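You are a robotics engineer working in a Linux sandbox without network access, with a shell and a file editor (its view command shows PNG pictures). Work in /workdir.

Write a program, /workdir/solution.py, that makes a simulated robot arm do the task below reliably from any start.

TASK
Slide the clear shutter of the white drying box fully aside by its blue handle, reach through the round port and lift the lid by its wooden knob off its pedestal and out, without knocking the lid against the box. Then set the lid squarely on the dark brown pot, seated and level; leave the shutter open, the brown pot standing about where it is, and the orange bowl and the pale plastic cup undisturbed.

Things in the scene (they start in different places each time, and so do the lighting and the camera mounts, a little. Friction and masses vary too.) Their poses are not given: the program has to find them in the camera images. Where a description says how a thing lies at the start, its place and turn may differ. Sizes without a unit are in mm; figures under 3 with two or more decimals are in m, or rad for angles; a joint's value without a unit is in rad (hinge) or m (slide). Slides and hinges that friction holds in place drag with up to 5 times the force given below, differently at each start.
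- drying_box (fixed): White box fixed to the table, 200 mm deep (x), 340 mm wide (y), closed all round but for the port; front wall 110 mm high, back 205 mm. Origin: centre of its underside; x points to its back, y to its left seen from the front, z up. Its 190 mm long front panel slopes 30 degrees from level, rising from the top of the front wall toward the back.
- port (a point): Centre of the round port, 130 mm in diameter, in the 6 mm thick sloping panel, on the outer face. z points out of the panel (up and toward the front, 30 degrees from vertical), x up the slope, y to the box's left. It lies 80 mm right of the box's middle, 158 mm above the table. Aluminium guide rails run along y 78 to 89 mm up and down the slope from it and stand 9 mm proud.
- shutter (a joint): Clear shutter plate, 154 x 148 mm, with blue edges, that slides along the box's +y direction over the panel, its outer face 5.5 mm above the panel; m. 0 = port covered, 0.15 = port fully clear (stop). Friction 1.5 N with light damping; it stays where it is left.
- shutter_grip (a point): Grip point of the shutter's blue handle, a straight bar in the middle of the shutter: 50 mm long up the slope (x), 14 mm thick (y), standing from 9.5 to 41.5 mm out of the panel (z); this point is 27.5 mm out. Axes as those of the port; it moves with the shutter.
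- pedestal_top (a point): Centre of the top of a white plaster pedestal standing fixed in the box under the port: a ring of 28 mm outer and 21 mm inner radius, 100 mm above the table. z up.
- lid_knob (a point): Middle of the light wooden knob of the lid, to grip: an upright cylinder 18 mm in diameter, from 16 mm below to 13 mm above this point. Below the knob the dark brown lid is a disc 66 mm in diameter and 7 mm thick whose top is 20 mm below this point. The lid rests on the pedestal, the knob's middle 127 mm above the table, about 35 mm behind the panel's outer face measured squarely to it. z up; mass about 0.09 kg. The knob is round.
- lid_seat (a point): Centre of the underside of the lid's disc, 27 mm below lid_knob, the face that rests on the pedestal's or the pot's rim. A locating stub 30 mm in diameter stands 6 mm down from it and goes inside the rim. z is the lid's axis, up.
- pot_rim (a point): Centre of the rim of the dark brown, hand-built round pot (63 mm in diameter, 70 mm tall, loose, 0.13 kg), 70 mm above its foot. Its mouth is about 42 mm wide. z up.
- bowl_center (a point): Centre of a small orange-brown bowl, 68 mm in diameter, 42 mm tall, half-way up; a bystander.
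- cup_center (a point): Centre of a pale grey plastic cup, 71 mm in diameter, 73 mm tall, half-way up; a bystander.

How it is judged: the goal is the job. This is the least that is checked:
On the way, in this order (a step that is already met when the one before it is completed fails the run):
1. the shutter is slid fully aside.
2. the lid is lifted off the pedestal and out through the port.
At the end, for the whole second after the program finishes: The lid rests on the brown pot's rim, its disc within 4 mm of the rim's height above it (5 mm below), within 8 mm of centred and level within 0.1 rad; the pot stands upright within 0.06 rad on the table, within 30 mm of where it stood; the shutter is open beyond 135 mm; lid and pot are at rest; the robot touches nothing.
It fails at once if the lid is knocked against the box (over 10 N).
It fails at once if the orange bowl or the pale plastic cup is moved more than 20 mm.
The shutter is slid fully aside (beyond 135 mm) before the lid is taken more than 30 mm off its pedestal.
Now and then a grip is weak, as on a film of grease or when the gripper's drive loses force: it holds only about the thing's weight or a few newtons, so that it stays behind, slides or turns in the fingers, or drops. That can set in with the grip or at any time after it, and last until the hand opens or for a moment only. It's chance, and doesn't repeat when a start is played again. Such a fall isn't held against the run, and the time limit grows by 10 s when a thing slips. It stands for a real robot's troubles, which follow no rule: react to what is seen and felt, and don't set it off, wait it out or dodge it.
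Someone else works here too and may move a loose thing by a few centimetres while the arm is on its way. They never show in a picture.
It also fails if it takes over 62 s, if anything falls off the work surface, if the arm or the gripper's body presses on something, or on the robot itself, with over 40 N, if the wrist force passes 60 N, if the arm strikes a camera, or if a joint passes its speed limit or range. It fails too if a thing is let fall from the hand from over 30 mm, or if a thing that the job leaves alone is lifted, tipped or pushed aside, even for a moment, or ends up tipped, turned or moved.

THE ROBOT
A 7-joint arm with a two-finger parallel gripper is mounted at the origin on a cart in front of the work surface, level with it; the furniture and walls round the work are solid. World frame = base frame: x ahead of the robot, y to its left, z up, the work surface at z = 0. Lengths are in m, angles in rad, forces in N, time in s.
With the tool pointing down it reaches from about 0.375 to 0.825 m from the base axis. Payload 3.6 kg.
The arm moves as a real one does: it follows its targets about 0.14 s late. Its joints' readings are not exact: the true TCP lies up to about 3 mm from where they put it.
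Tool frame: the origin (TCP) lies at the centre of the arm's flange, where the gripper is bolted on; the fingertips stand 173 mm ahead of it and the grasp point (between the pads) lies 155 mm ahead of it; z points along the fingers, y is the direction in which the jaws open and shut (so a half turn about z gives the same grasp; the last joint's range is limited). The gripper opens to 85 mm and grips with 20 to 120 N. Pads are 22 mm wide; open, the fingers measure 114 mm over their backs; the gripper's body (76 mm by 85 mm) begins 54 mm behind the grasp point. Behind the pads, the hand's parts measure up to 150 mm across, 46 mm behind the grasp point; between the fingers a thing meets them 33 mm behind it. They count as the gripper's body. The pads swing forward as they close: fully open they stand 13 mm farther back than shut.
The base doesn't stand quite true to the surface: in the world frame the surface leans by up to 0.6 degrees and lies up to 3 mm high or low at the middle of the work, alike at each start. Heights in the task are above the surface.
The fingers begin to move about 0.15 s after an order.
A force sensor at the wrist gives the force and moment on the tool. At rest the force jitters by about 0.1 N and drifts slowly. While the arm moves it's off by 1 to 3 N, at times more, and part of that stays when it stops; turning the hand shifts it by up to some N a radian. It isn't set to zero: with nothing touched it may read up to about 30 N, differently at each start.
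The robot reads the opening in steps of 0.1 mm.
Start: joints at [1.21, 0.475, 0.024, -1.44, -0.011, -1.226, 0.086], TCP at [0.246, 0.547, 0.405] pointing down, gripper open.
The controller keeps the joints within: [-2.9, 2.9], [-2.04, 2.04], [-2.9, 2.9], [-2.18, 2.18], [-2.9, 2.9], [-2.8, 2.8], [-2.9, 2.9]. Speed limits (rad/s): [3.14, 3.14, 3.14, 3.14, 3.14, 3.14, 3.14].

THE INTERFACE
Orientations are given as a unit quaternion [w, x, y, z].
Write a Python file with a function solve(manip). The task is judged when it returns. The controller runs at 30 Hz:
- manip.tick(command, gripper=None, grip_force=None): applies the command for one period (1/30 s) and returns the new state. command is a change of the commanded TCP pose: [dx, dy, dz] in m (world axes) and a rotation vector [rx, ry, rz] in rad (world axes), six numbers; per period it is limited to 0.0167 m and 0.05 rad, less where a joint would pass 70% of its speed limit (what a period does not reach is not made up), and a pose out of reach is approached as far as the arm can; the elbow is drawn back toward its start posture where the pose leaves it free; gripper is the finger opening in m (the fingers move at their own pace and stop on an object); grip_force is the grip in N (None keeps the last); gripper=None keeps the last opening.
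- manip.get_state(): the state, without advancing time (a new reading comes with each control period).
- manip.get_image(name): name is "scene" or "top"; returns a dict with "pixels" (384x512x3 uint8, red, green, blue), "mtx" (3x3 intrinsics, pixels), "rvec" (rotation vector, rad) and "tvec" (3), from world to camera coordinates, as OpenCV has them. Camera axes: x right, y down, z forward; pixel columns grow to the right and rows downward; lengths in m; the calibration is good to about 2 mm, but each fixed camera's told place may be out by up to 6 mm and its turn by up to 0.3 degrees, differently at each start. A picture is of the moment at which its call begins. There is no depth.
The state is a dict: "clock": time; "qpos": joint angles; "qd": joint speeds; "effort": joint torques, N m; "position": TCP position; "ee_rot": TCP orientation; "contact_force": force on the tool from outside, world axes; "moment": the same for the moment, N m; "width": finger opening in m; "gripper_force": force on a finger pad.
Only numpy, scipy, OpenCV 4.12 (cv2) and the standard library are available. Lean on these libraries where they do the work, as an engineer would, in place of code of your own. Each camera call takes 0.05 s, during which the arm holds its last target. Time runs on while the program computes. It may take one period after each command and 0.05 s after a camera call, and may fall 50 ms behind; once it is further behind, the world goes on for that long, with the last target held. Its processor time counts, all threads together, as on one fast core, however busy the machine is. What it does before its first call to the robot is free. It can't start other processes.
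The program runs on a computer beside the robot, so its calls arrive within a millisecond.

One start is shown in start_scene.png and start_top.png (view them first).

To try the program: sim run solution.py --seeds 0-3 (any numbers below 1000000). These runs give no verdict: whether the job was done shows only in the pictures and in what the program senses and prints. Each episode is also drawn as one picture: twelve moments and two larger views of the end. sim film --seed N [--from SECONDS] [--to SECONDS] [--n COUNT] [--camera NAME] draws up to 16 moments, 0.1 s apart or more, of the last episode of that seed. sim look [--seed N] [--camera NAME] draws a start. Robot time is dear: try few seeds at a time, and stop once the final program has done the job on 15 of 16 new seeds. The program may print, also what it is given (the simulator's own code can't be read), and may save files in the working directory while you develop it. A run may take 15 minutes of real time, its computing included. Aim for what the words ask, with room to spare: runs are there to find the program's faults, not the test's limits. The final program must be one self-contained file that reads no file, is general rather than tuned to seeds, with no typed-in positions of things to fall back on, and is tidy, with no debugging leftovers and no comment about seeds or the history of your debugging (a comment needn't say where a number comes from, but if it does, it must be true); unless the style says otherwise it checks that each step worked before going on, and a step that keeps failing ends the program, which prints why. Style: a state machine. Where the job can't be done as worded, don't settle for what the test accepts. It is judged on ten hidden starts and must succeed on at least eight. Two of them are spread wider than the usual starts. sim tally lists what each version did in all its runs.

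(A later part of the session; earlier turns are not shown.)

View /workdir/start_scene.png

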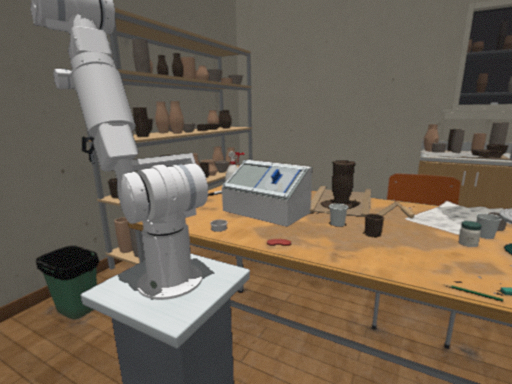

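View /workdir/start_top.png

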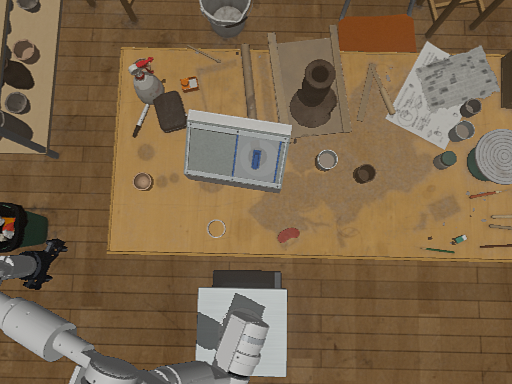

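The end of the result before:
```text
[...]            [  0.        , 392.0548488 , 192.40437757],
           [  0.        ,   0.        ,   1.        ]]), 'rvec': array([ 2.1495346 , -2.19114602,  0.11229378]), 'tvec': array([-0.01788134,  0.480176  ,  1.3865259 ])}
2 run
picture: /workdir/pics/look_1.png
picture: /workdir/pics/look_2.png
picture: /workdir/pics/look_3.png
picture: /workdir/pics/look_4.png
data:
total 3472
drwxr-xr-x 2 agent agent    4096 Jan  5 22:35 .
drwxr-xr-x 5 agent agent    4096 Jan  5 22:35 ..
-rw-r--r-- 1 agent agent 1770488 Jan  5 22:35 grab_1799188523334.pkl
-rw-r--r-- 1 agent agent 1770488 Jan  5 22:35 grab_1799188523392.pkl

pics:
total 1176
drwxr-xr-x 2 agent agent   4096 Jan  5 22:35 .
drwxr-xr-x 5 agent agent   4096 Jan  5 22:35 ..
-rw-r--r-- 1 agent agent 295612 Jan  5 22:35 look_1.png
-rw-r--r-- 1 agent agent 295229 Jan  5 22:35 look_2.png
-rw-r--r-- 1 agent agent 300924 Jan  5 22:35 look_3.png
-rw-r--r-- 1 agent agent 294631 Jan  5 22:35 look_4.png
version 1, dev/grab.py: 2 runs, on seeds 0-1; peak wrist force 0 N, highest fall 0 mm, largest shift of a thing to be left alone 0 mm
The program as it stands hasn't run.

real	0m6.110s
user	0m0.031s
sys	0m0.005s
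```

```bash
cd /workdir; for s in 4 5 6 7; do sim look --seed $s --camera top; done; python3 -c "
import cv2,numpy as np
im=[cv2.imread('pics/look_%d.png'%i) for i in range(1,9)]
print(im[0].shape)
im=[cv2.resize(i[30:290,90:512],None,fx=2,fy=2,interpolation=cv2.INTER_CUBIC) for i in im]
cv2.imwrite('dev/m.png',np.vstack([np.hstack(im[i:i+2]) for i in range(0,8,2)]))
import pickle,glob
d=pickle.load(open(sorted(glob.glob('data/grab*'))[0],'rb'))
a=cv2.resize(d['top']['pixels'][80:240,160:400,::-1],None,fx=6,fy=6,interpolation=cv2.INTER_CUBIC)
b=cv2.resize(d['scene']['pixels'][130:270,180:420,::-1],None,fx=6,fy=6,interpolation=cv2.INTER_CUBIC)
cv2.imwrite('dev/z.png',np.vstack([a,b]))
print((d['top']['pixels'].astype(float)-d['top2']['pixels']).std())
for n in ('top','scene'):
  R=cv2.Rodrigues(d[n]['rvec'])[0];print(-R.T@d[n]['tvec'],R[2])
"
```

View /workdir/dev/m.png

View /workdir/dev/z.png

```text
picture: /workdir/pics/look_5.png
picture: /workdir/pics/look_6.png
picture: /workdir/pics/look_7.png
picture: /workdir/pics/look_8.png
(384, 512, 3)
1.228735722910141
[ 0.33716798 -0.02271224  1.42798624] [ 0.10105601 -0.00309828 -0.99487591]
[-0.48729554 -0.54959908  0.43032731] [ 0.85039257  0.45595846 -0.26255355]
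```

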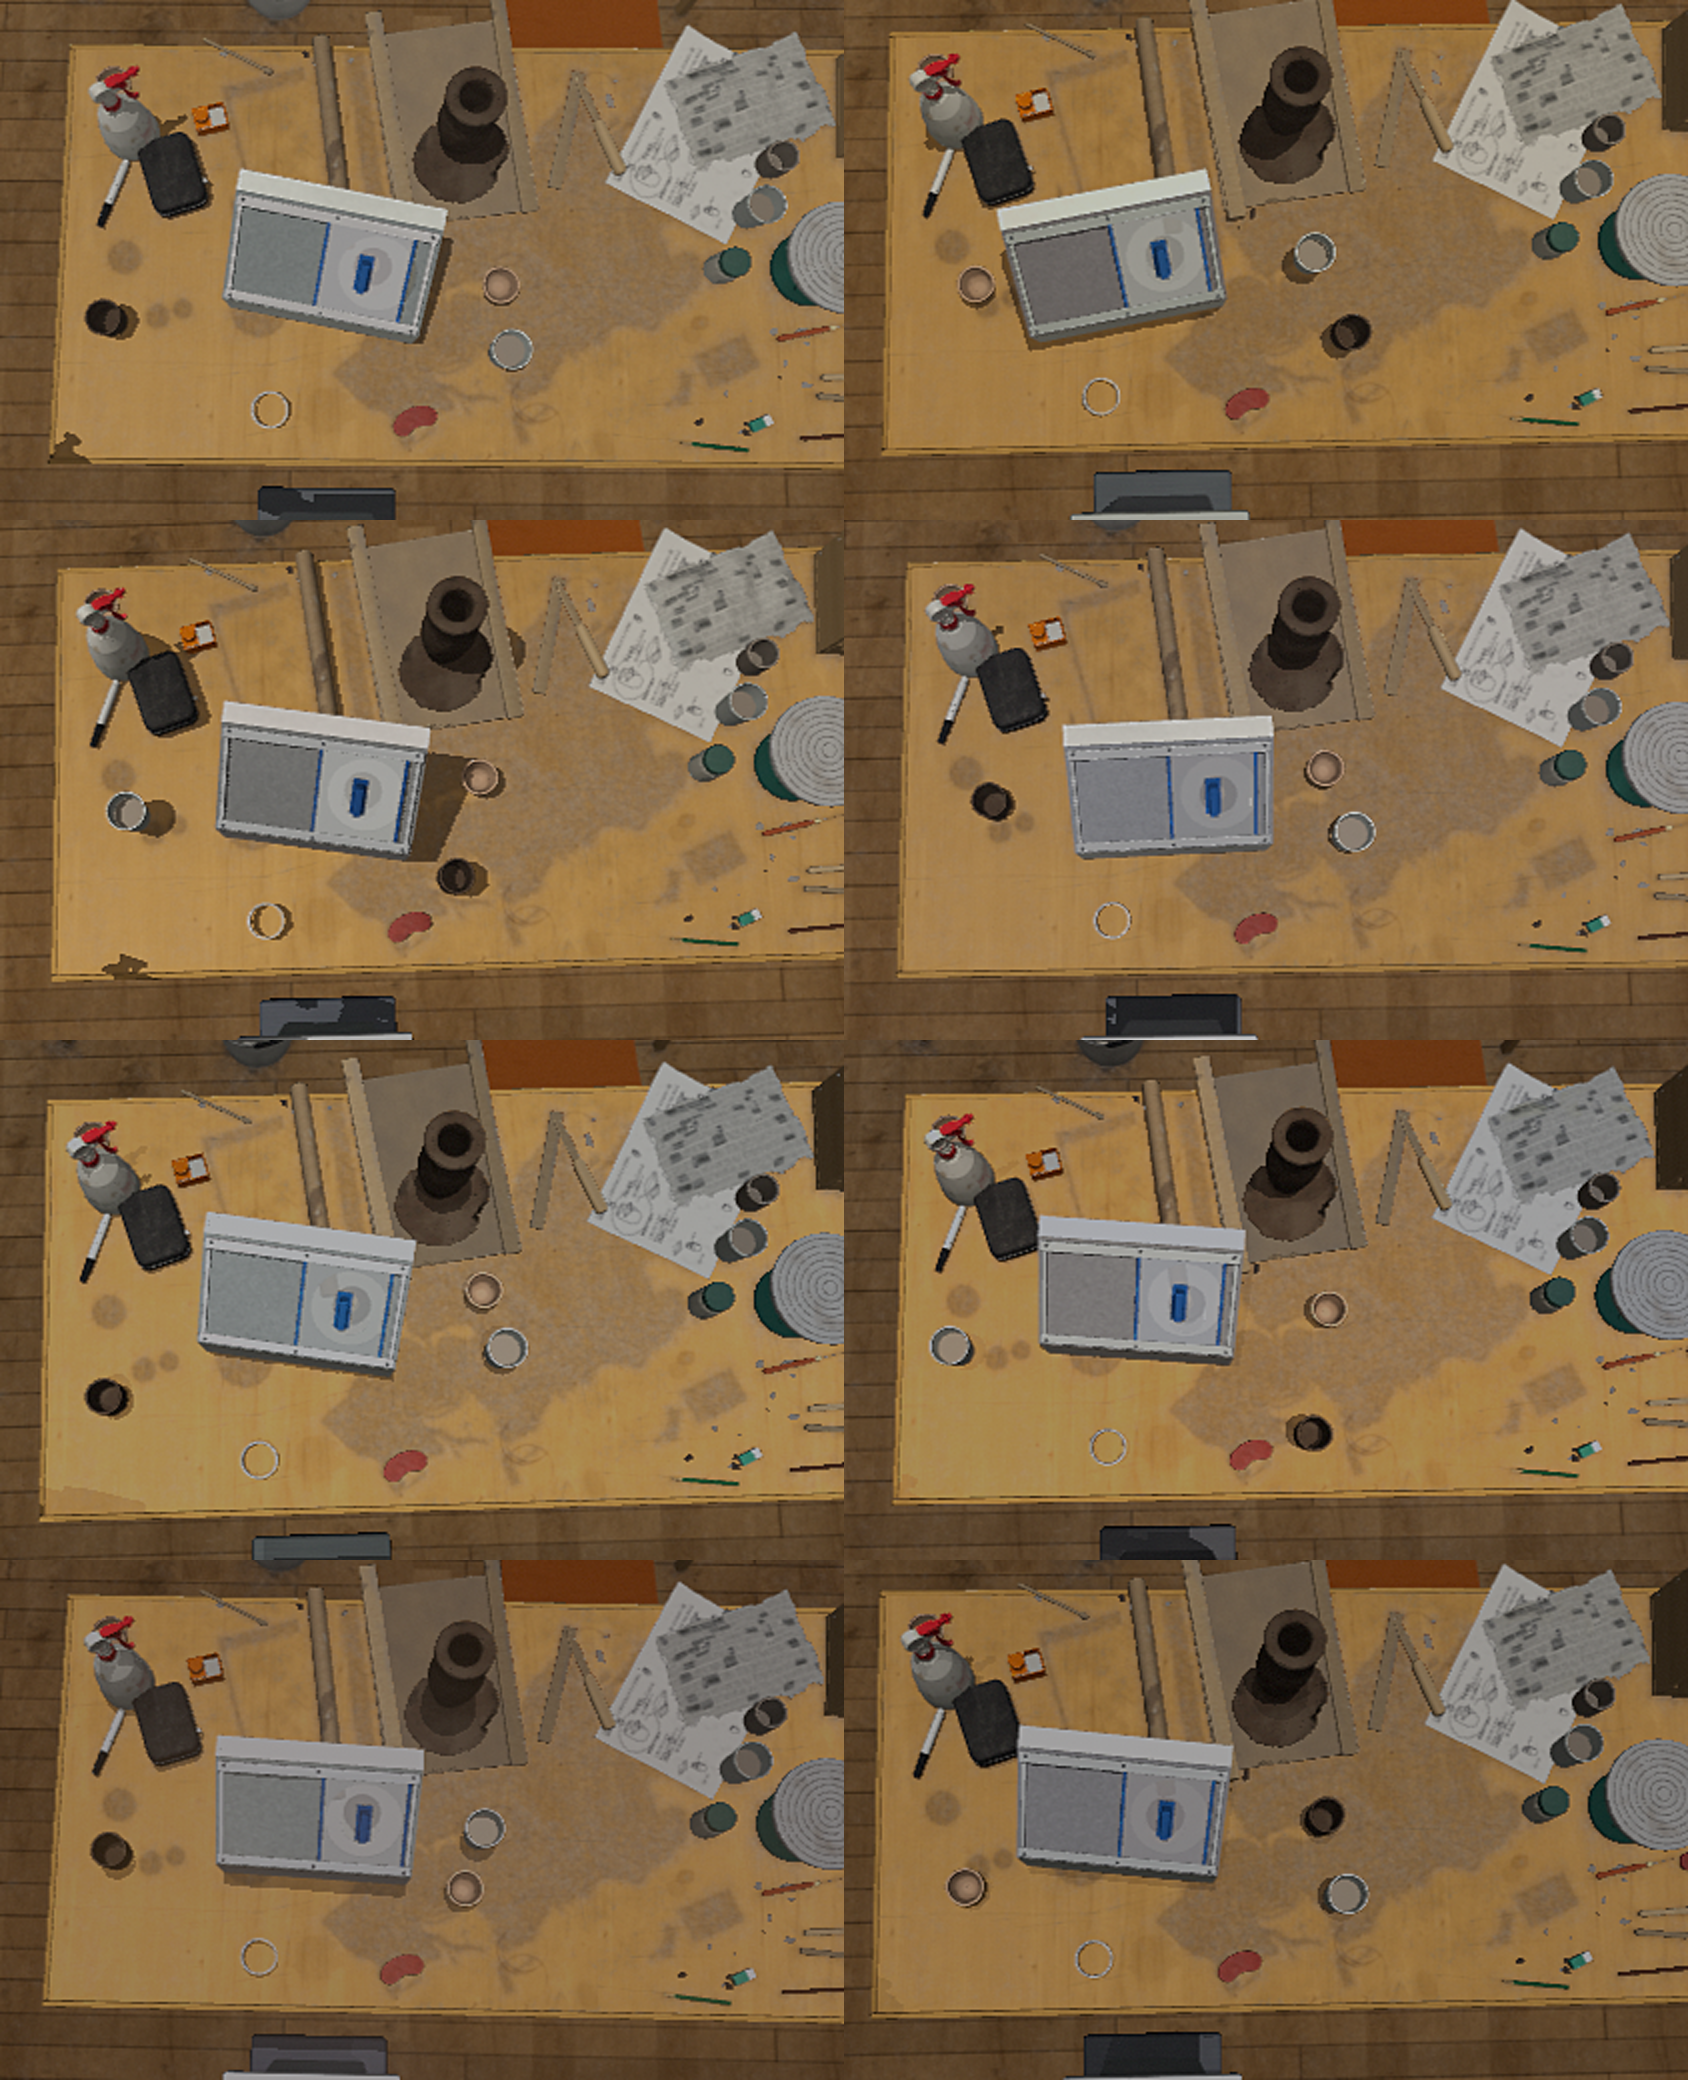

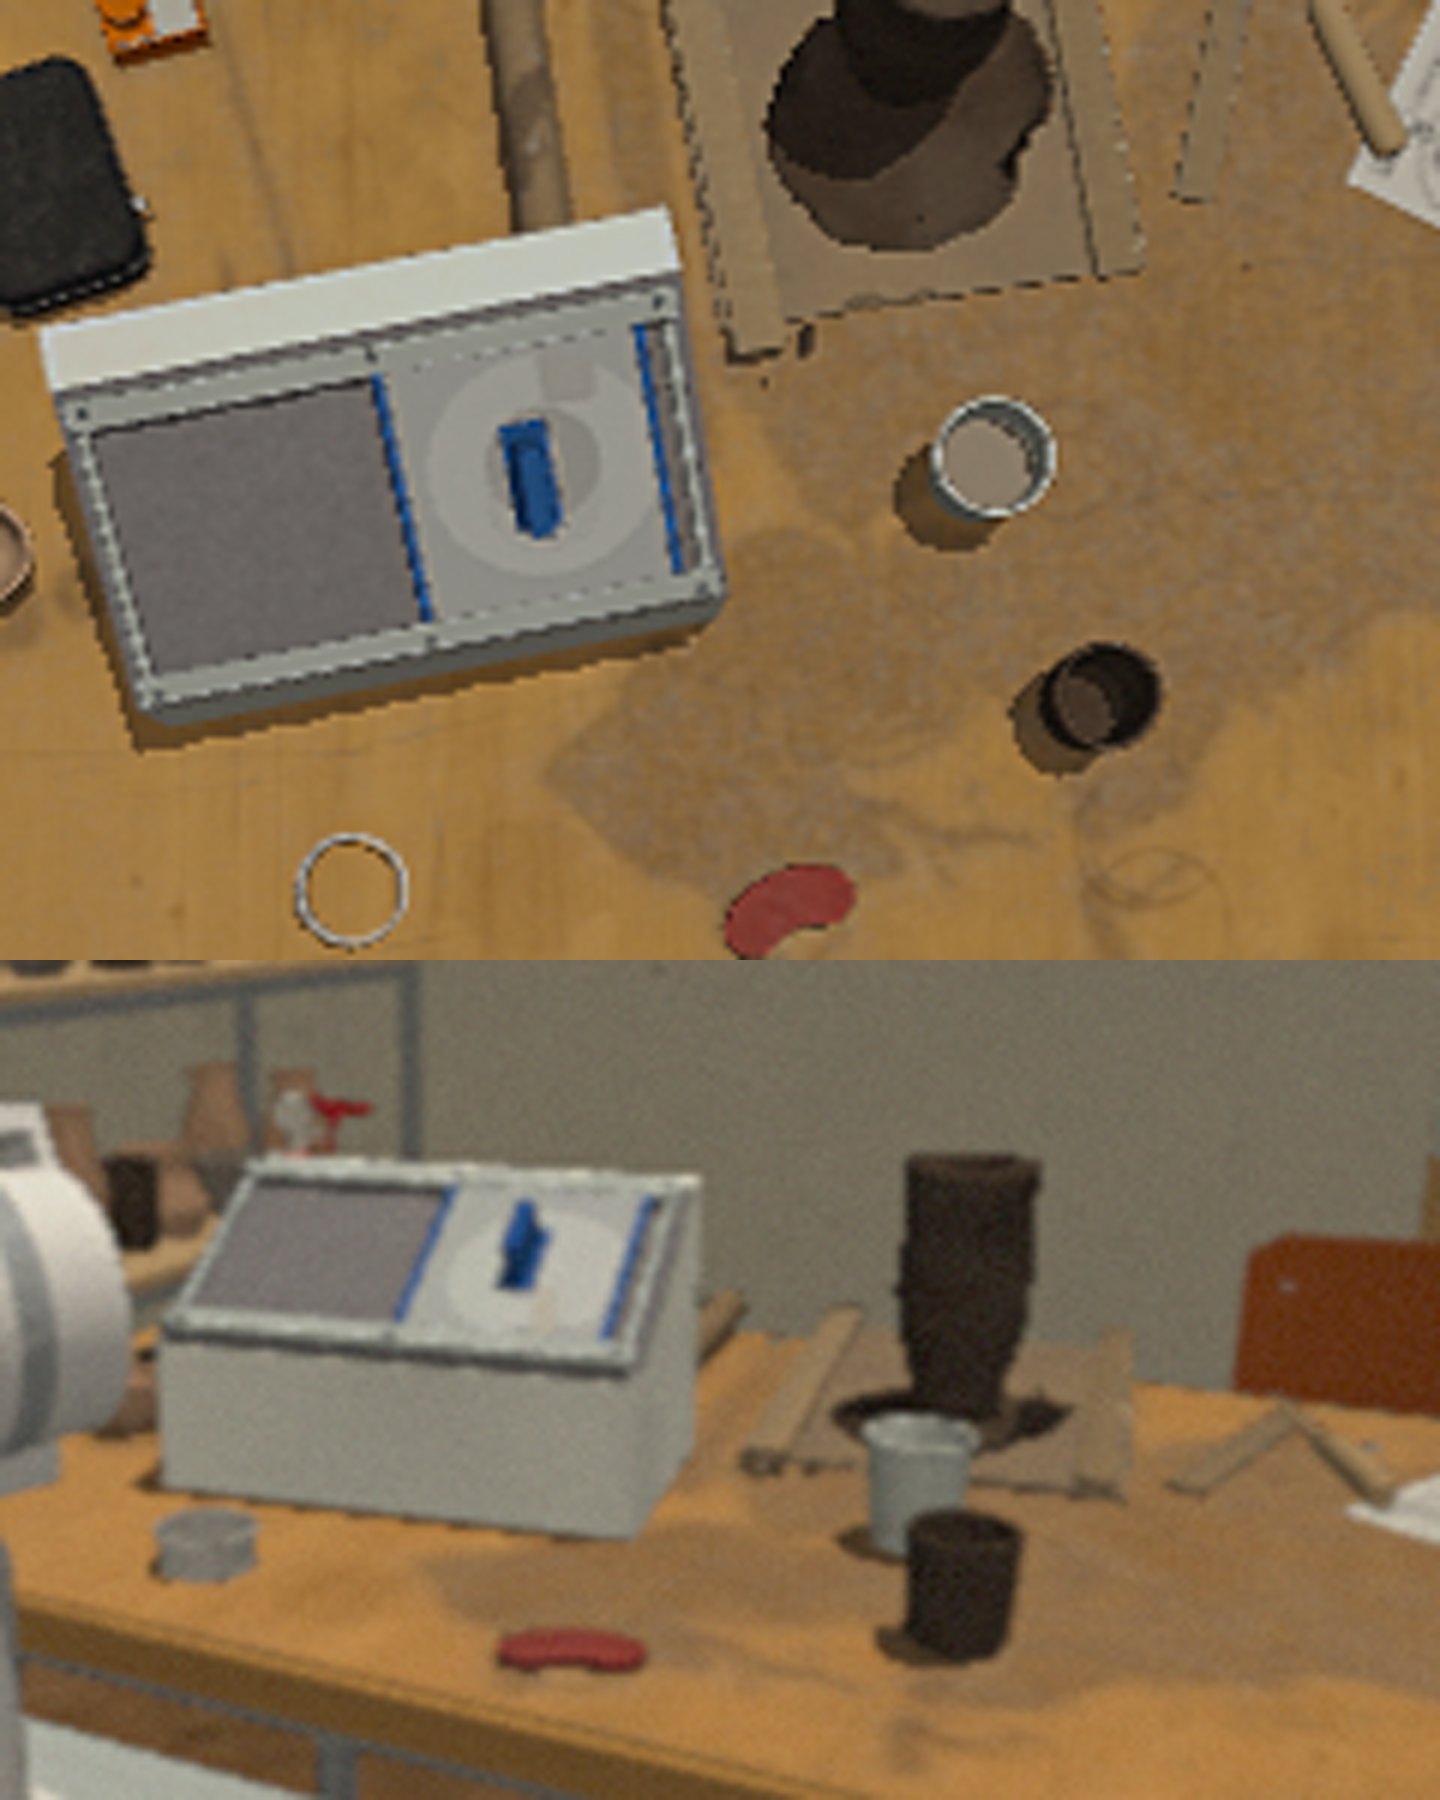

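```bash
cd /workdir; cat > dev/p1.py <<'E'
"""Open the drying box, take the lid out through the port and seat it on the brown pot."""
import cv2
import numpy as np
from scipy.ndimage import map_coordinates, maximum_filter
from scipy.optimize import least_squares
from scipy.spatial.transform import Rotation

UP = np.array([0.0, 0.0, 1.0])
DT = 1 / 30

# Drying box, in its own frame.
SLOPE = np.radians(30)
BOX_HALF_DEPTH, BOX_HALF_WIDTH = 0.100, 0.170
BOX_FRONT_HEIGHT, BOX_HEIGHT = 0.110, 0.205
PANEL_LENGTH = 0.190
PORT_IN_BOX = np.array([-BOX_HALF_DEPTH + PANEL_LENGTH / 2 * np.cos(SLOPE), -0.080,
                        BOX_FRONT_HEIGHT + PANEL_LENGTH / 2 * np.sin(SLOPE)])

# Shutter and knob, in the port's frame.
SHUTTER_FACE, SHUTTER_TRAVEL = 0.0055, 0.150
HANDLE_HALF_LENGTH, HANDLE_THICKNESS, HANDLE_GRIP = 0.025, 0.014, 0.0275
KNOB_DEPTH = 0.035

# Lid (heights above its seat), pedestal and pot.
LID_RADIUS, LID_THICKNESS = 0.033, 0.007
KNOB_DIAMETER, KNOB_MIDDLE, KNOB_TOP = 0.018, 0.027, 0.040
PEDESTAL_HEIGHT = 0.100
POT_RADIUS, POT_FOOT_RADIUS, POT_HEIGHT = 0.0315, 0.027, 0.070

# Robot.
GRASP_AHEAD, TIP_BEYOND_GRASP, PAD_HALF_WIDTH = 0.155, 0.018, 0.011
REACH = (0.33, 0.83)


class StepFailed(Exception):
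    """A step's check did not pass; `retry` names the state to go on from."""

    def __init__(self, why, retry=None):
        super().__init__(why)
        self.retry = retry


def yaw_matrix(yaw):
    return Rotation.from_euler("z", yaw).as_matrix()


def circle(centre, radius, count=72):
    angle = np.linspace(0, 2 * np.pi, count, endpoint=False)
    return np.asarray(centre) + radius * np.c_[np.cos(angle), np.sin(angle), np.zeros(count)]


class Port:
    """The port's frame: x up the slope, y the way the shutter opens, z out of the panel."""

    def __init__(self, centre, yaw):
        self.centre, self.yaw = np.asarray(centre, float), yaw
        self.axes = Rotation.from_euler("yz", [-SLOPE, yaw]).as_matrix()
        self.upslope, self.left, self.out = self.axes.T

    def world(self, local):
        return self.centre + np.asarray(local) @ self.axes.T

    def local(self, world):
        return (world - self.centre) @ self.axes

    def box_point(self, in_box):
        return self.centre + (np.asarray(in_box) - PORT_IN_BOX) @ yaw_matrix(self.yaw).T


# ---------------------------------------------------------------- vision

class View:
    """One calibrated picture."""

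    def __init__(self, image):
        self.rgb = image["pixels"].astype(np.float32)
        self.mtx = np.asarray(image["mtx"], float)
        self.rot = cv2.Rodrigues(np.asarray(image["rvec"], float))[0]
        self.eye = -self.rot.T @ np.ravel(image["tvec"])

    def project(self, points):
        p = (np.asarray(points) - self.eye) @ (self.mtx @ self.rot).T
        return p[..., :2] / p[..., 2:]

    def on_plane(self, pixels, point, normal=UP):
        rays = np.c_[pixels, np.ones(len(pixels))] @ np.linalg.inv(self.mtx @ self.rot).T
        return self.eye + rays * ((point - self.eye) @ normal / (rays @ normal))[:, None]


def sample(field, pixels):
    return map_coordinates(field, [pixels[..., 1], pixels[..., 0]], order=1, mode="nearest")


def fit_outline(field, outline, guess, searches):
    """Fit outline(params) -> (pixels, normals) to where `field` rises fastest along the normals.

    Returns the parameters and the rise of the field across each point of the fitted outline.
    """
    params = np.array(guess, float)
    for search in searches:
        pixels, normals = outline(params)
        steps = np.arange(-search, search + 0.01, 0.125)
        line = pixels[:, None] + steps[:, None] * normals[:, None]
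        half = 0.6 * normals[:, None]
        rise = sample(field, line + half) - sample(field, line - half)
        edges = line[np.arange(len(line)), rise.argmax(1)]
        weight = np.clip(rise.max(1) / max(np.median(rise.max(1)), 1e-6), 0, 1)
        params = least_squares(lambda p: weight * ((outline(p)[0] - edges) * normals).sum(1),
                               params, loss="cauchy", f_scale=0.5, x_scale=0.003, max_nfev=8).x
    pixels, normals = outline(params)
    return params, sample(field, pixels + normals) - sample(field, pixels - normals)


def find_shutter(view):
    """The shutter's frame, from its blue handle flanked by its two blue edges."""
    red, green, blue = view.rgb.transpose(2, 0, 1)
    mask = ((blue > 1.35 * red + 8) & (blue > 1.15 * green)).astype(np.uint8)
    pixels = np.argwhere(mask)[:, ::-1]
    thick = cv2.morphologyEx(mask, cv2.MORPH_OPEN, np.ones((3, 3), np.uint8))
    grip_height = PORT_IN_BOX[2] + HANDLE_GRIP * np.cos(SLOPE)
    best, best_votes = None, 15
    for handle in view.on_plane(cv2.connectedComponentsWithStats(thick)[3][1:], grip_height * UP):
        for yaw in np.radians(np.arange(-60, 60.5, 1.0)):
            frame = Port(handle, yaw)
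            frame.centre = handle - HANDLE_GRIP * frame.out
            x, y, _ = frame.local(view.on_plane(pixels, frame.world([0, 0, SHUTTER_FACE]), frame.out)).T
            sides = [y[(abs(x) < 0.085) & (abs(y - edge) < 0.015)] for edge in (-0.072, 0.072)]
            if min(map(len, sides)) > best_votes:
                votes = min(np.exp(-((s - np.median(s)) / 0.004) ** 2).sum() for s in sides)
                if votes > best_votes:
                    frame.centre += frame.left * np.mean([s.mean() for s in sides])
                    best, best_votes = frame, votes
    if best is None:
        raise StepFailed("the shutter is not to be seen")
    return best


def find_port(view, guess):
    """The port's frame, from the back and side edges of the box's top."""
    along = np.linspace(0.05, 0.95, 30)[:, None]
    back = np.array([BOX_HALF_DEPTH, -BOX_HALF_WIDTH, BOX_HEIGHT]) + along * [0, 2 * BOX_HALF_WIDTH, 0]
    side = (np.array([-BOX_HALF_DEPTH, BOX_HALF_WIDTH, BOX_FRONT_HEIGHT])
            + along * PANEL_LENGTH * np.array([np.cos(SLOPE), 0, np.sin(SLOPE)]))
    points = np.vstack([back, side, side * [1, -1, 1]])
    outward = np.repeat([[1, 0, 0], [0, 1, 0], [0, -1, 0]], len(along), axis=0)

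    def outline(p):
        port = Port([p[0], p[1], PORT_IN_BOX[2]], p[2])
        pixels = view.project(port.box_point(points))
        normals = view.project(port.box_point(points + 0.001 * outward)) - pixels
        return pixels, normals / np.linalg.norm(normals, axis=1, keepdims=True)

    red, _, blue = view.rgb.transpose(2, 0, 1)
    warmth = (red - blue) / (red + blue + 10)
    p, rise = fit_outline(warmth, outline, [*guess.centre[:2], guess.yaw], (8, 4, 2))
    if np.median(rise) < 0.05:
        raise StepFailed("the box's outline does not fit the picture")
    return Port([p[0], p[1], PORT_IN_BOX[2]], p[2])


def round_outline(view, rings, normals):
    """Outline function, over (x, y), of an upright convex body given as (height, radius) rings."""
    body = np.vstack([circle(height * UP, radius) for height, radius in rings])

    def outline(p):
        pixels = view.project(body + [p[0], p[1], 0])
        return pixels[(normals @ pixels.T).argmax(1)], normals
    return outline


def dark_spots(view, height, count=6):
    """Places within reach where something dark, the size of the pot or the lid, may be."""
    cell = 0.004
    x, y = np.meshgrid(np.arange(0.2, 0.9, cell), np.arange(-0.85, 0.85, cell))
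    plan = sample(view.rgb[..., 0], view.project(np.dstack([x, y, np.full_like(x, height)])))
    inner, outer = (cv2.GaussianBlur(plan, (0, 0), sigma / cell) for sigma in (0.016, 0.032))
    score = (outer - inner) / (outer + 30)
    radius = np.hypot(x, y)
    peaks = (score == maximum_filter(score, 9)) & (radius > REACH[0]) & (radius < REACH[1])
    return np.c_[x[peaks], y[peaks]][np.argsort(-score[peaks])[:count]]


def find_pot(view):
    """Centre of the pot's rim: the dark spot with a pot's outline all round."""
    field = np.log(view.rgb[..., 0] + 20)
    outline = round_outline(view, [(POT_HEIGHT - 0.002, POT_RADIUS), (0.004, POT_FOOT_RADIUS)],
                            circle([0, 0, 0], 1)[:, :2])
    fits = [fit_outline(field, outline, spot, (4, 2, 1.5)) for spot in dark_spots(view, POT_HEIGHT / 2)]
    print([(f[0].round(4).tolist(), round(float(np.percentile(f[1],20)),2)) for f in fits])
    centre, rise = max(fits, key=lambda fit: np.percentile(fit[1], 20))
    return np.array([*centre, POT_HEIGHT])
E
cat > dev/t1.py <<'E'
import sys,pickle,glob,time; sys.path.insert(0,'dev')
from p1 import *
ds=[pickle.load(open(f,'rb'))['top'] for f in sorted(glob.glob('data/grab*'))]
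for i in range(3,9):
    d=dict(ds[1]); d['pixels']=cv2.imread('pics/look_%d.png'%i)[...,::-1]; ds.append(d)
def crop(v,c,r,k,pts):
    u=np.round(v.project(c)).astype(int); im=np.ascontiguousarray(v.rgb[u[1]-r[1]:u[1]+r[1],u[0]-r[0]:u[0]+r[0],::-1].astype(np.uint8))
    im=cv2.resize(im,None,fx=k,fy=k,interpolation=cv2.INTER_NEAREST)
    for p in v.project(pts): cv2.circle(im,tuple(np.round((p-u+r+.5)*k-.5).astype(int).tolist()),1,(0,255,0),-1)
    return im
out=[]
for d in ds:
    t=time.time();v=View(d); s=find_shutter(v); p=find_port(v,s); pot=find_pot(v)
    print(p.centre.round(4),np.degrees([s.yaw,p.yaw]).round(1),p.local(s.centre).round(4),pot,time.time()-t)
    c=np.array([[-.1,-.17,.11],[.0645,-.17,.205],[.1,-.17,.205],[.1,.17,.205],[.0645,.17,.205],[-.1,.17,.11],[-.1,-.17,.11]])
    pts=np.vstack([p.box_point(np.linspace(a,b,12)) for a,b in zip(c,c[1:])]+[p.world(circle([0,0,0],.065,36)),circle(p.box_point([0,-.08,.107]),.033,24)])
    out.append(np.hstack([crop(v,p.box_point([0,0,.16]),(66,48),4,pts),crop(v,pot,(16,16),12,np.vstack([circle(pot,.0315),circle(pot*[1,1,0],.027,24)]))]))
cv2.imwrite('dev/m.png',np.vstack([np.hstack(out[i:i+2]) for i in range(0,8,2)]))
E
python3 dev/t1.py
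```

View /workdir/dev/m.png

```text
[([0.4588, -0.3346], 0.75), ([0.7527, 0.2582], -0.03), ([0.7416, 0.2947], -0.06), ([0.2409, 0.6994], -0.03), ([0.5976, -0.0091], 0.02), ([0.2706, 0.6654], 0.0)]
[ 0.5815 -0.0122  0.1575] [10.  10.1] [ 0.0047  0.0078 -0.0027] [ 0.45878255 -0.33458457  0.07      ] 0.14626145362854004
[([0.5245, 0.3913], 0.77), ([0.2538, 0.6901], -0.04), ([0.7616, 0.2514], -0.02), ([0.7505, 0.2863], -0.05), ([0.6057, -0.0832], -0.01), ([0.2819, 0.659], -0.05)]
[ 0.5841 -0.0851  0.1575] [-12.  -11.5] [ 0.005   0.0218 -0.0029] [0.52453925 0.39127359 0.07      ] 0.12642431259155273
[([0.2423, 0.6974], -0.01), ([0.4556, -0.2302], 0.22), ([0.7669, 0.2691], -0.04), ([0.7546, 0.3032], -0.03), ([0.604, -0.04], -0.0), ([0.2843, 0.6441], -0.06)]
[ 0.5796 -0.0663  0.1575] [-7.  -7.6] [ 0.007   0.0114 -0.0041] [ 0.45557357 -0.23023342  0.07      ] 0.1287398338317871
[([0.5912, 0.3177], 0.84), ([0.2574, 0.6863], -0.06), ([0.7729, 0.2588], -0.05), ([0.288, 0.6483], -0.02), ([0.7593, 0.2955], -0.04), ([0.6007, -0.0903], 0.07)]
[ 0.5837 -0.0831  0.1575] [3. 3.] [ 0.0055  0.0115 -0.0031] [0.59122297 0.31766671 0.07      ] 0.1249234676361084
[([0.4545, 0.3879], 1.04), ([0.2163, 0.7124], -0.05), ([0.7397, 0.281], -0.07), ([0.7257, 0.318], -0.06), ([0.2422, 0.6785], -0.05), ([0.6109, -0.0336], -0.01)]
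[ 0.5924 -0.0396  0.1575] [-8. -8.] [ 0.0047  0.0105 -0.0027] [0.45451353 0.38791213 0.07      ] 0.08972978591918945
[([0.3921, -0.2482], 0.85), ([0.2404, 0.7037], 0.0), ([0.744, 0.3002], -0.06), ([0.6233, -0.0311], 0.09), ([0.2812, 0.6546], -0.03), ([0.3673, 0.7579], -0.01)]
[ 0.6033 -0.0302  0.1575] [-4.  -3.8] [ 0.008   0.0147 -0.0046] [ 0.39210012 -0.24821806  0.07      ] 0.08550047874450684
[([0.5734, 0.3841], 0.73), ([0.2936, 0.7045], -0.0), ([0.3161, 0.6731], -0.02), ([0.2142, 0.724], -0.03), ([0.7722, 0.2977], -0.05), ([0.7827, 0.2619], -0.02)]
[ 0.6036 -0.0663  0.1575] [-4.  -3.9] [ 0.0061  0.0038 -0.0035] [0.57338195 0.38406663 0.07      ] 0.08688235282897949
[([0.6377, -0.2752], 0.88), ([0.2626, 0.7319], -0.16), ([0.2984, 0.6881], -0.07), ([0.632, 0.0247], -0.0), ([0.3709, -0.7062], -0.01), ([0.4962, -0.2964], -0.14)]
[0.6133 0.0034 0.1575] [-6.  -5.5] [ 0.0032  0.0032 -0.0019] [ 0.63772601 -0.27515704  0.07      ] 0.08536720275878906
```

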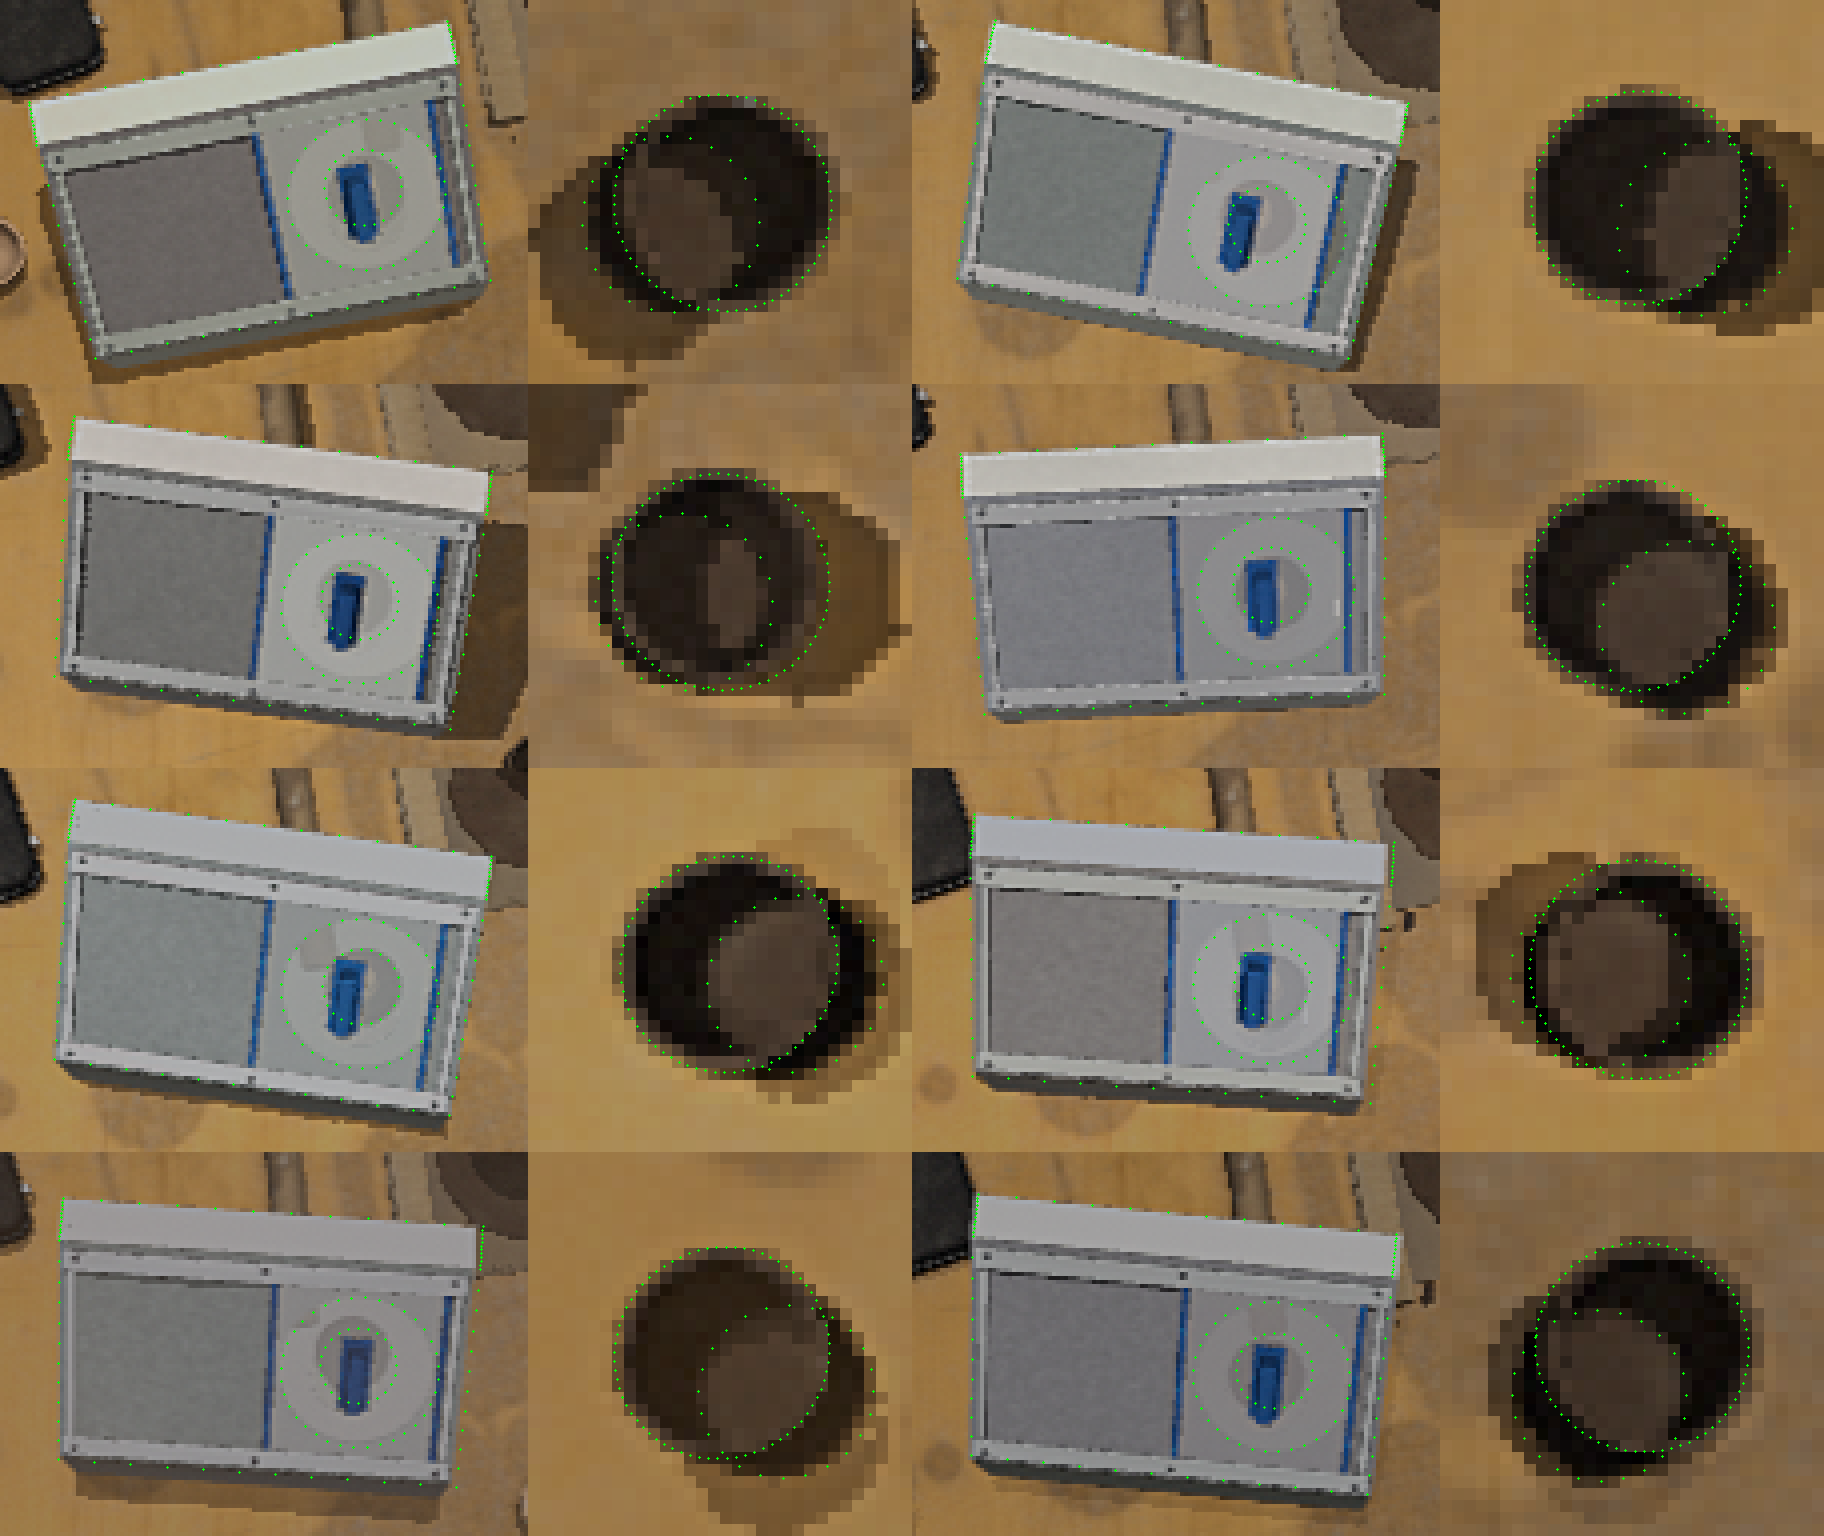

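```bash
cd /workdir; python3 - <<'E'
s=open('dev/p1.py').read()
s=s.replace('''    p, rise = fit_outline(warmth, outline, [*guess.centre[:2], guess.yaw], (8, 4, 2))
    if np.median(rise) < 0.05:''','''    p, _ = fit_outline(warmth, outline, [*guess.centre[:2], guess.yaw], (12, 4))
    p, rise = fit_outline(-blue, outline, p, (2.5, 1.5))
    if np.median(rise) < 15:''').replace("0.0315, 0.027, 0.070","0.0315, 0.025, 0.070")
s=s[:s.index('def find_pot')]
s+='''def lightness(view):
    """A field in which dark brown clay is low, and the table, even in shadow, is higher."""
    return np.sqrt(np.maximum(view.rgb[..., 0] - 0.5 * view.rgb[..., 2], 0) + 5)


def find_pot(view):
    """Centre of the pot's rim: the dark spot with a pot's outline all round."""
    outline = round_outline(view, [(POT_HEIGHT - 0.002, POT_RADIUS), (0.004, POT_FOOT_RADIUS)],
                            circle([0, 0, 0], 1)[:, :2])
    field = lightness(view)
    fits = [fit_outline(field, outline, spot, (4, 2, 1.5)) for spot in dark_spots(view, POT_HEIGHT / 2)]
    centre, rise = max(fits, key=lambda fit: np.percentile(fit[1], 30))
    print("pot", centre, sorted(np.percentile(f[1], 30).round(2) for f in fits)[-2:])
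    return np.array([*centre, POT_HEIGHT])


def fit_lid(view, seat, hand=None):
    """The lid's seat, fitted near `seat`; the side of the disc that `hand` hides is left out."""
    normals = circle([0, 0, 0], 1)[:, :2]
    if hand is not None:
        hidden = view.project(hand) - view.project(seat)
        normals = normals[normals @ hidden < -0.1 * np.linalg.norm(hidden)]
    outline = round_outline(view, [(seat[2], LID_RADIUS), (seat[2] + LID_THICKNESS, LID_RADIUS)], normals)
    centre, rise = fit_outline(lightness(view), outline, seat[:2], (4, 2, 1.5))
    return np.array([*centre, seat[2]]), np.percentile(rise, 30)


# ---------------------------------------------------------------- arm

def hand_rotation(yaw):
    """The hand leaning back by the panel's slope, its fingers pointing down and toward `yaw`."""
    return Rotation.from_euler("xyz", [np.pi, -SLOPE, yaw])


class Arm:
    """Moves the grasp point, the point between the pads."""

    def __init__(self, manip):
        self.manip = manip
        self.state = manip.get_state()
        self.watch = None
        self.target, self.target_rot = self.point, self.rot

    @property
    def rot(self):
        return Rotation.from_quat(self.state["ee_rot"], scalar_first=True)

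    @property
    def point(self):
        return self.state["position"] + self.rot.apply(GRASP_AHEAD * UP)

    @property
    def force(self):
        return np.array(self.state["contact_force"])

    @property
    def width(self):
        return self.state["width"]

    def step(self, target=None, rot=None, **hand):
        target = self.target if target is None else target
        rot = self.target_rot if rot is None else rot
        shift = target - self.target - (rot.apply(UP) - self.target_rot.apply(UP)) * GRASP_AHEAD
        turn = (rot * self.target_rot.inv()).as_rotvec()
        self.state = self.manip.tick(np.r_[shift, turn], **hand)
        self.target, self.target_rot = target, rot
        if self.watch:
            self.watch()

    def hold(self, seconds):
        """Stand still; returns the wrist force at the end."""
        forces = []
        for _ in range(round(seconds / DT)):
            self.step()
            forces.append(self.force)
        return np.mean(forces[-3:], axis=0)

    def move(self, *points, rot=None, speed=0.4, ramp=0.35, turn_speed=0.9):
        """Go through the points, rounding the corners, and turn to `rot` on the way."""
        path = np.vstack([self.target, *points])
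        start = self.target_rot
        turn = np.zeros(3) if rot is None else (rot * start.inv()).as_rotvec()
        along = np.r_[0, np.cumsum(np.linalg.norm(np.diff(path, axis=0), axis=1) + 1e-9)]
        seconds = max(along[-1] / speed, np.linalg.norm(turn) / turn_speed)
        share = np.linspace(0, 1, int(seconds / DT) + 2)
        track = np.column_stack([np.interp(share * along[-1], along, axis) for axis in path.T] + [share])
        half = round(ramp / DT / 2)
        track = uniform_filter1d(np.pad(track, ((half, half), (0, 0)), "edge"), 2 * half + 1, 0, mode="nearest")
        for row in track[1:]:
            self.step(row[:3], Rotation.from_rotvec(row[3] * turn) * start)

    def settle(self):
        """Come to rest and make up whatever the controller left out of the last free move."""
        point, rot = self.target, self.target_rot
        for _ in range(3):
            self.hold(0.3)
            miss, twist = np.linalg.norm(point - self.point), (rot * self.rot.inv()).magnitude()
            print("settle", round(miss, 4), round(twist, 4))
            if miss < 0.001 and twist < 0.01:
                return
            self.target, self.target_rot = self.point, self.rot
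            self.move(point, rot=rot, speed=0.15, ramp=0.15)
        if miss > 0.004:
            raise StepFailed("the arm cannot reach its goal")

    def feel(self, direction, distance, limit, speed=0.02):
        """Creep along `direction` until it is resisted by `limit` N; returns where, or None."""
        rest = self.hold(0.2)
        for _ in range(int(distance / speed / DT)):
            self.step(self.target + direction * speed * DT)
            if (rest - self.force) @ direction > limit:
                touch = self.point
                self.step(self.target + direction * ((touch - self.target) @ direction))
                return touch
        return None

    def set_jaws(self, opening, force=None, yielding=None):
        """Order an opening and wait until the fingers stand; the arm gives way along `yielding`."""
        rest = self.force
        self.step(gripper=opening, grip_force=force)
        widths = []
        while len(widths) < 10 or (np.ptp(widths[-4:]) > 0.00025 and len(widths) < 60):
            give = np.zeros(3)
            if yielding is not None:
                push = (self.force - rest) @ yielding
                give = yielding * np.clip(0.00006 * (push - np.clip(push, -1.5, 1.5)), -0.001, 0.001)
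            self.step(self.target + give)
            widths.append(self.width)


def solve(manip):
    arm = Arm(manip)
    look = lambda: View(manip.get_image("top"))
    view = look()
    shutter = find_shutter(view)
    seen = find_port(view, shutter)
    y = seen.local(shutter.centre)[1]
    pot = find_pot(view)
    print("port", seen.centre, seen.yaw, y)
    arm.step(gripper=0.004, grip_force=20)
    above = seen.world([-0.052, y, SHUTTER_FACE + TIP_BEYOND_GRASP + 0.015])
    arm.move(np.r_[arm.target[:2] + [0.04, -0.04], 0.31], np.r_[above[:2] + 0.06 * seen.out[:2], 0.29], above + 0.05 * seen.out, rot=hand_rotation(seen.yaw))
    arm.settle()
    arm.move(above, speed=0.15)
    t1 = arm.feel(-seen.out, 0.035, 3)
    arm.move(t1 + 0.012 * seen.out, speed=0.1, ramp=0.2)
    t2 = arm.feel(seen.upslope, 0.035, 3)
    dz = seen.local(t1)[2] - TIP_BEYOND_GRASP - SHUTTER_FACE
    dx = seen.local(t2)[0] + PAD_HALF_WIDTH + HANDLE_HALF_LENGTH
    port = Port(seen.world([dx, 0, dz]), seen.yaw)
    print("felt", dx, dz, port.centre - seen.centre, arm.state["clock"])
    arm.move(t2 - 0.006 * seen.upslope, speed=0.1, ramp=0.15)
    arm.set_jaws(0.045)
    arm.move(port.world([0, y, HANDLE_GRIP + 0.006]), speed=0.12)
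    arm.hold(0.2)
    rest = arm.force
    arm.set_jaws(0.0, 30, yielding=port.left)
    print("handle", arm.width, arm.state["gripper_force"], port.local(arm.point), arm.force - rest)
    look(); manip.get_image("scene")
    arm.move(port.world([0, 0.133, HANDLE_GRIP + 0.006]), speed=0.12)
    t3 = arm.feel(port.left, 0.04, 9)
    print("stop", port.local(t3), arm.force - rest, arm.state["clock"])
    arm.set_jaws(0.045)
    port = Port(port.world([0, port.local(t3)[1] - SHUTTER_TRAVEL, 0]), port.yaw)
    arm.move(arm.target + 0.055 * port.out, speed=0.2)
    arm.hold(0.15)
    view = look(); manip.get_image("scene")
    nominal = seen.world([0, 0, -KNOB_DEPTH]) - KNOB_MIDDLE * UP
    seat, q = fit_lid(view, nominal)
    print("lid", seat - nominal, q)
    offset = port.centre - seen.centre
    grasp = seat + offset + (KNOB_MIDDLE + 0.005) * UP
    arm.move(grasp + 0.125 * port.out, grasp + 0.05 * port.out, speed=0.25)
    arm.move(grasp, speed=0.08)
    rest = arm.hold(0.25)
    arm.set_jaws(0.0, 50, yielding=port.left)
    print("knob", arm.width, arm.state["gripper_force"], arm.force - rest, arm.state["clock"])
    look(); manip.get_image("scene")
    mid = port.box_point([-0.012, -0.08, 0.032])
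    arm.move(grasp + 0.03 * UP, mid + 0.165 * UP, mid + 0.235 * UP, speed=0.12)
    look(); manip.get_image("scene")
    side = np.sign(seen.local(pot)[1])
    yaw = np.arctan2(pot[1], pot[0]) - side * np.radians(80)
    lean = -yaw_matrix(yaw)[:, 0]
    hover = pot + offset + 0.085 * lean + (0.032 + 0.03) * UP
    arm.move(np.r_[hover[:2], arm.target[2]], rot=hand_rotation(yaw), speed=0.3)
    arm.move(hover, speed=0.2)
    arm.settle()
    view = look(); manip.get_image("scene")
    pot = find_pot(view)
    expect = arm.point - offset - 0.032 * UP
    seat, q = fit_lid(view, expect, arm.state["position"])
    print("held", seat - expect, q, arm.state["qpos"], arm.state["clock"])
    over = arm.target + (pot - seat) * [1, 1, 0]
    arm.move(over, over - 0.014 * UP, speed=0.12)
    arm.hold(0.2)
    t = arm.feel(-UP, 0.035, 2.5, speed=0.015)
    print("seat", t - over + 0.03 * UP)
    look(); manip.get_image("scene")
    arm.set_jaws(0.045)
    arm.move(arm.target + 0.04 * UP, arm.target + 0.09 * UP + 0.08 * lean, speed=0.2)
    arm.hold(0.2)
    view = look(); manip.get_image("scene")
    print("final", fit_lid(view, pot)[0] - pot, arm.state["clock"])
'''
s=s.replace("map_coordinates, maximum_filter","map_coordinates, maximum_filter, uniform_filter1d")
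open('solution.py','w').write(s)
E
cat > dev/tail.py <<'E'


_solve = solve
def solve(manip):
    import pickle
    np.set_printoptions(precision=4, suppress=True, linewidth=160)
    log = dict(states=[], images=[])
    class Rec:
        def tick(self, c, **k):
            s = manip.tick(c, **k); log['states'].append(dict(s, cmd=c, **k)); return s
        def get_state(self): return manip.get_state()
        def get_image(self, n):
            s = manip.get_state(); im = manip.get_image(n); log['images'].append((n, s, im)); return im
    tag = '%08d' % int(abs(manip.get_state()['contact_force'][0]) * 1e6)
    print('LOG', tag)
    try: _solve(Rec())
    finally: pickle.dump(log, open('data/log_%s.pkl' % tag, 'wb'))
E
cat > dev/run.sh <<'E'
cd /workdir; cat ${2:-solution.py} dev/tail.py > dev/logged.py; sim run dev/logged.py --seeds $1 | tee dev/out.txt
awk '/^seed/{s=$2+0} /LOG/{print "mv data/log_"$2".pkl data/s"s".pkl"}' dev/out.txt | sh
E
time sh dev/run.sh 0-1
```

```text
seed 0: ran (28.72 s)
  peaks (forces smoothed over 0.04 s; joint_speed as a share of its limit): {'wrist_N': 42.94, 'joint_speed': 0.47}
  printed:
    LOG 06087068
    pot [0.5242 0.3909] [np.float32(0.05), np.float32(3.98)]
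    port [ 0.5838 -0.0853  0.1575] -0.19906303326870714 0.022078205570765768
    settle 0.0044 0.0075
    settle 0.0033 0.0047
    settle 0.0022 0.004
    felt -0.002665697421277851 0.0026767416174251577 [-0.0036  0.0007  0.001 ] 6.6833
    handle 0.0135 34.39257502555847 [0.0015 0.0208 0.0344] [-9.0959  1.1067  9.5836]
    stop [0.0016 0.1492 0.035 ] [-28.1316  -9.7364  21.4491] 12.1167
    lid [0.0074 0.0083 0.    ] 1.5451329
    knob 0.0162 48.76777246710844 [-0.1621 -0.2878  1.0012] 16.3833
    settle 0.002 0.0045
    settle 0.0019 0.0026
    settle 0.0018 0.003
    pot [0.5242 0.3909] [np.float32(0.1), np.float32(4.02)]
    held [-0.0002  0.0027  0.    ] 3.1031995 [ 1.224   0.7872 -0.2692 -1.4575 -0.3712 -1.0574  1.9847] 22.75
    seat [ 0.0002 -0.0001  0.0035]
    final [-0.0001 -0.0036  0.    ] 27.3167
seed 1: ran (28.38 s)
  peaks (forces smoothed over 0.04 s; joint_speed as a share of its limit): {'wrist_N': 29.4, 'joint_speed': 0.48}
  printed:
    LOG 01784957
    pot [ 0.4585 -0.334 ] [np.float32(0.26), np.float32(3.56)]
    port [ 0.5809 -0.0119  0.1575] 0.177414848124453 0.007389114757981427
    settle 0.0043 0.0067
    settle 0.0031 0.0039
    settle 0.002 0.0034
    felt 0.00303329523948764 -0.0008111007001769758 [0.003  0.0005 0.0008] 7.15
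    handle 0.013365 35.20177781581879 [0.0011 0.0015 0.0351] [-1.5954 -4.5128  0.6356]
    stop [0.0017 0.1403 0.0358] [ 14.5453 -15.0861 -20.2611] 12.0167
    lid [-0.0038 -0.0023  0.    ] 1.9673437
    knob 0.016335 49.06474332266953 [-0.27    0.3005  4.7834] 16.35
    settle 0.0022 0.0041
    settle 0.0018 0.0033
    settle 0.0014 0.0024
    pot [ 0.4585 -0.334 ] [np.float32(0.26), np.float32(3.61)]
    held [ 0.0005 -0.001   0.    ] 3.725421 [-1.054   0.5924  0.1122 -1.6082  0.5177 -1.0887 -2.0028] 22.2167
    seat [-0.     -0.     -0.0003]
    final [-0.0012  0.003   0.    ] 26.9833
seed 0 drawn, picture: /workdir/pics/film_4_0.png
seed 1 drawn, picture: /workdir/pics/film_4_1.png
2 run

real	0m58.568s
user	0m0.045s
sys	0m0.022s
```

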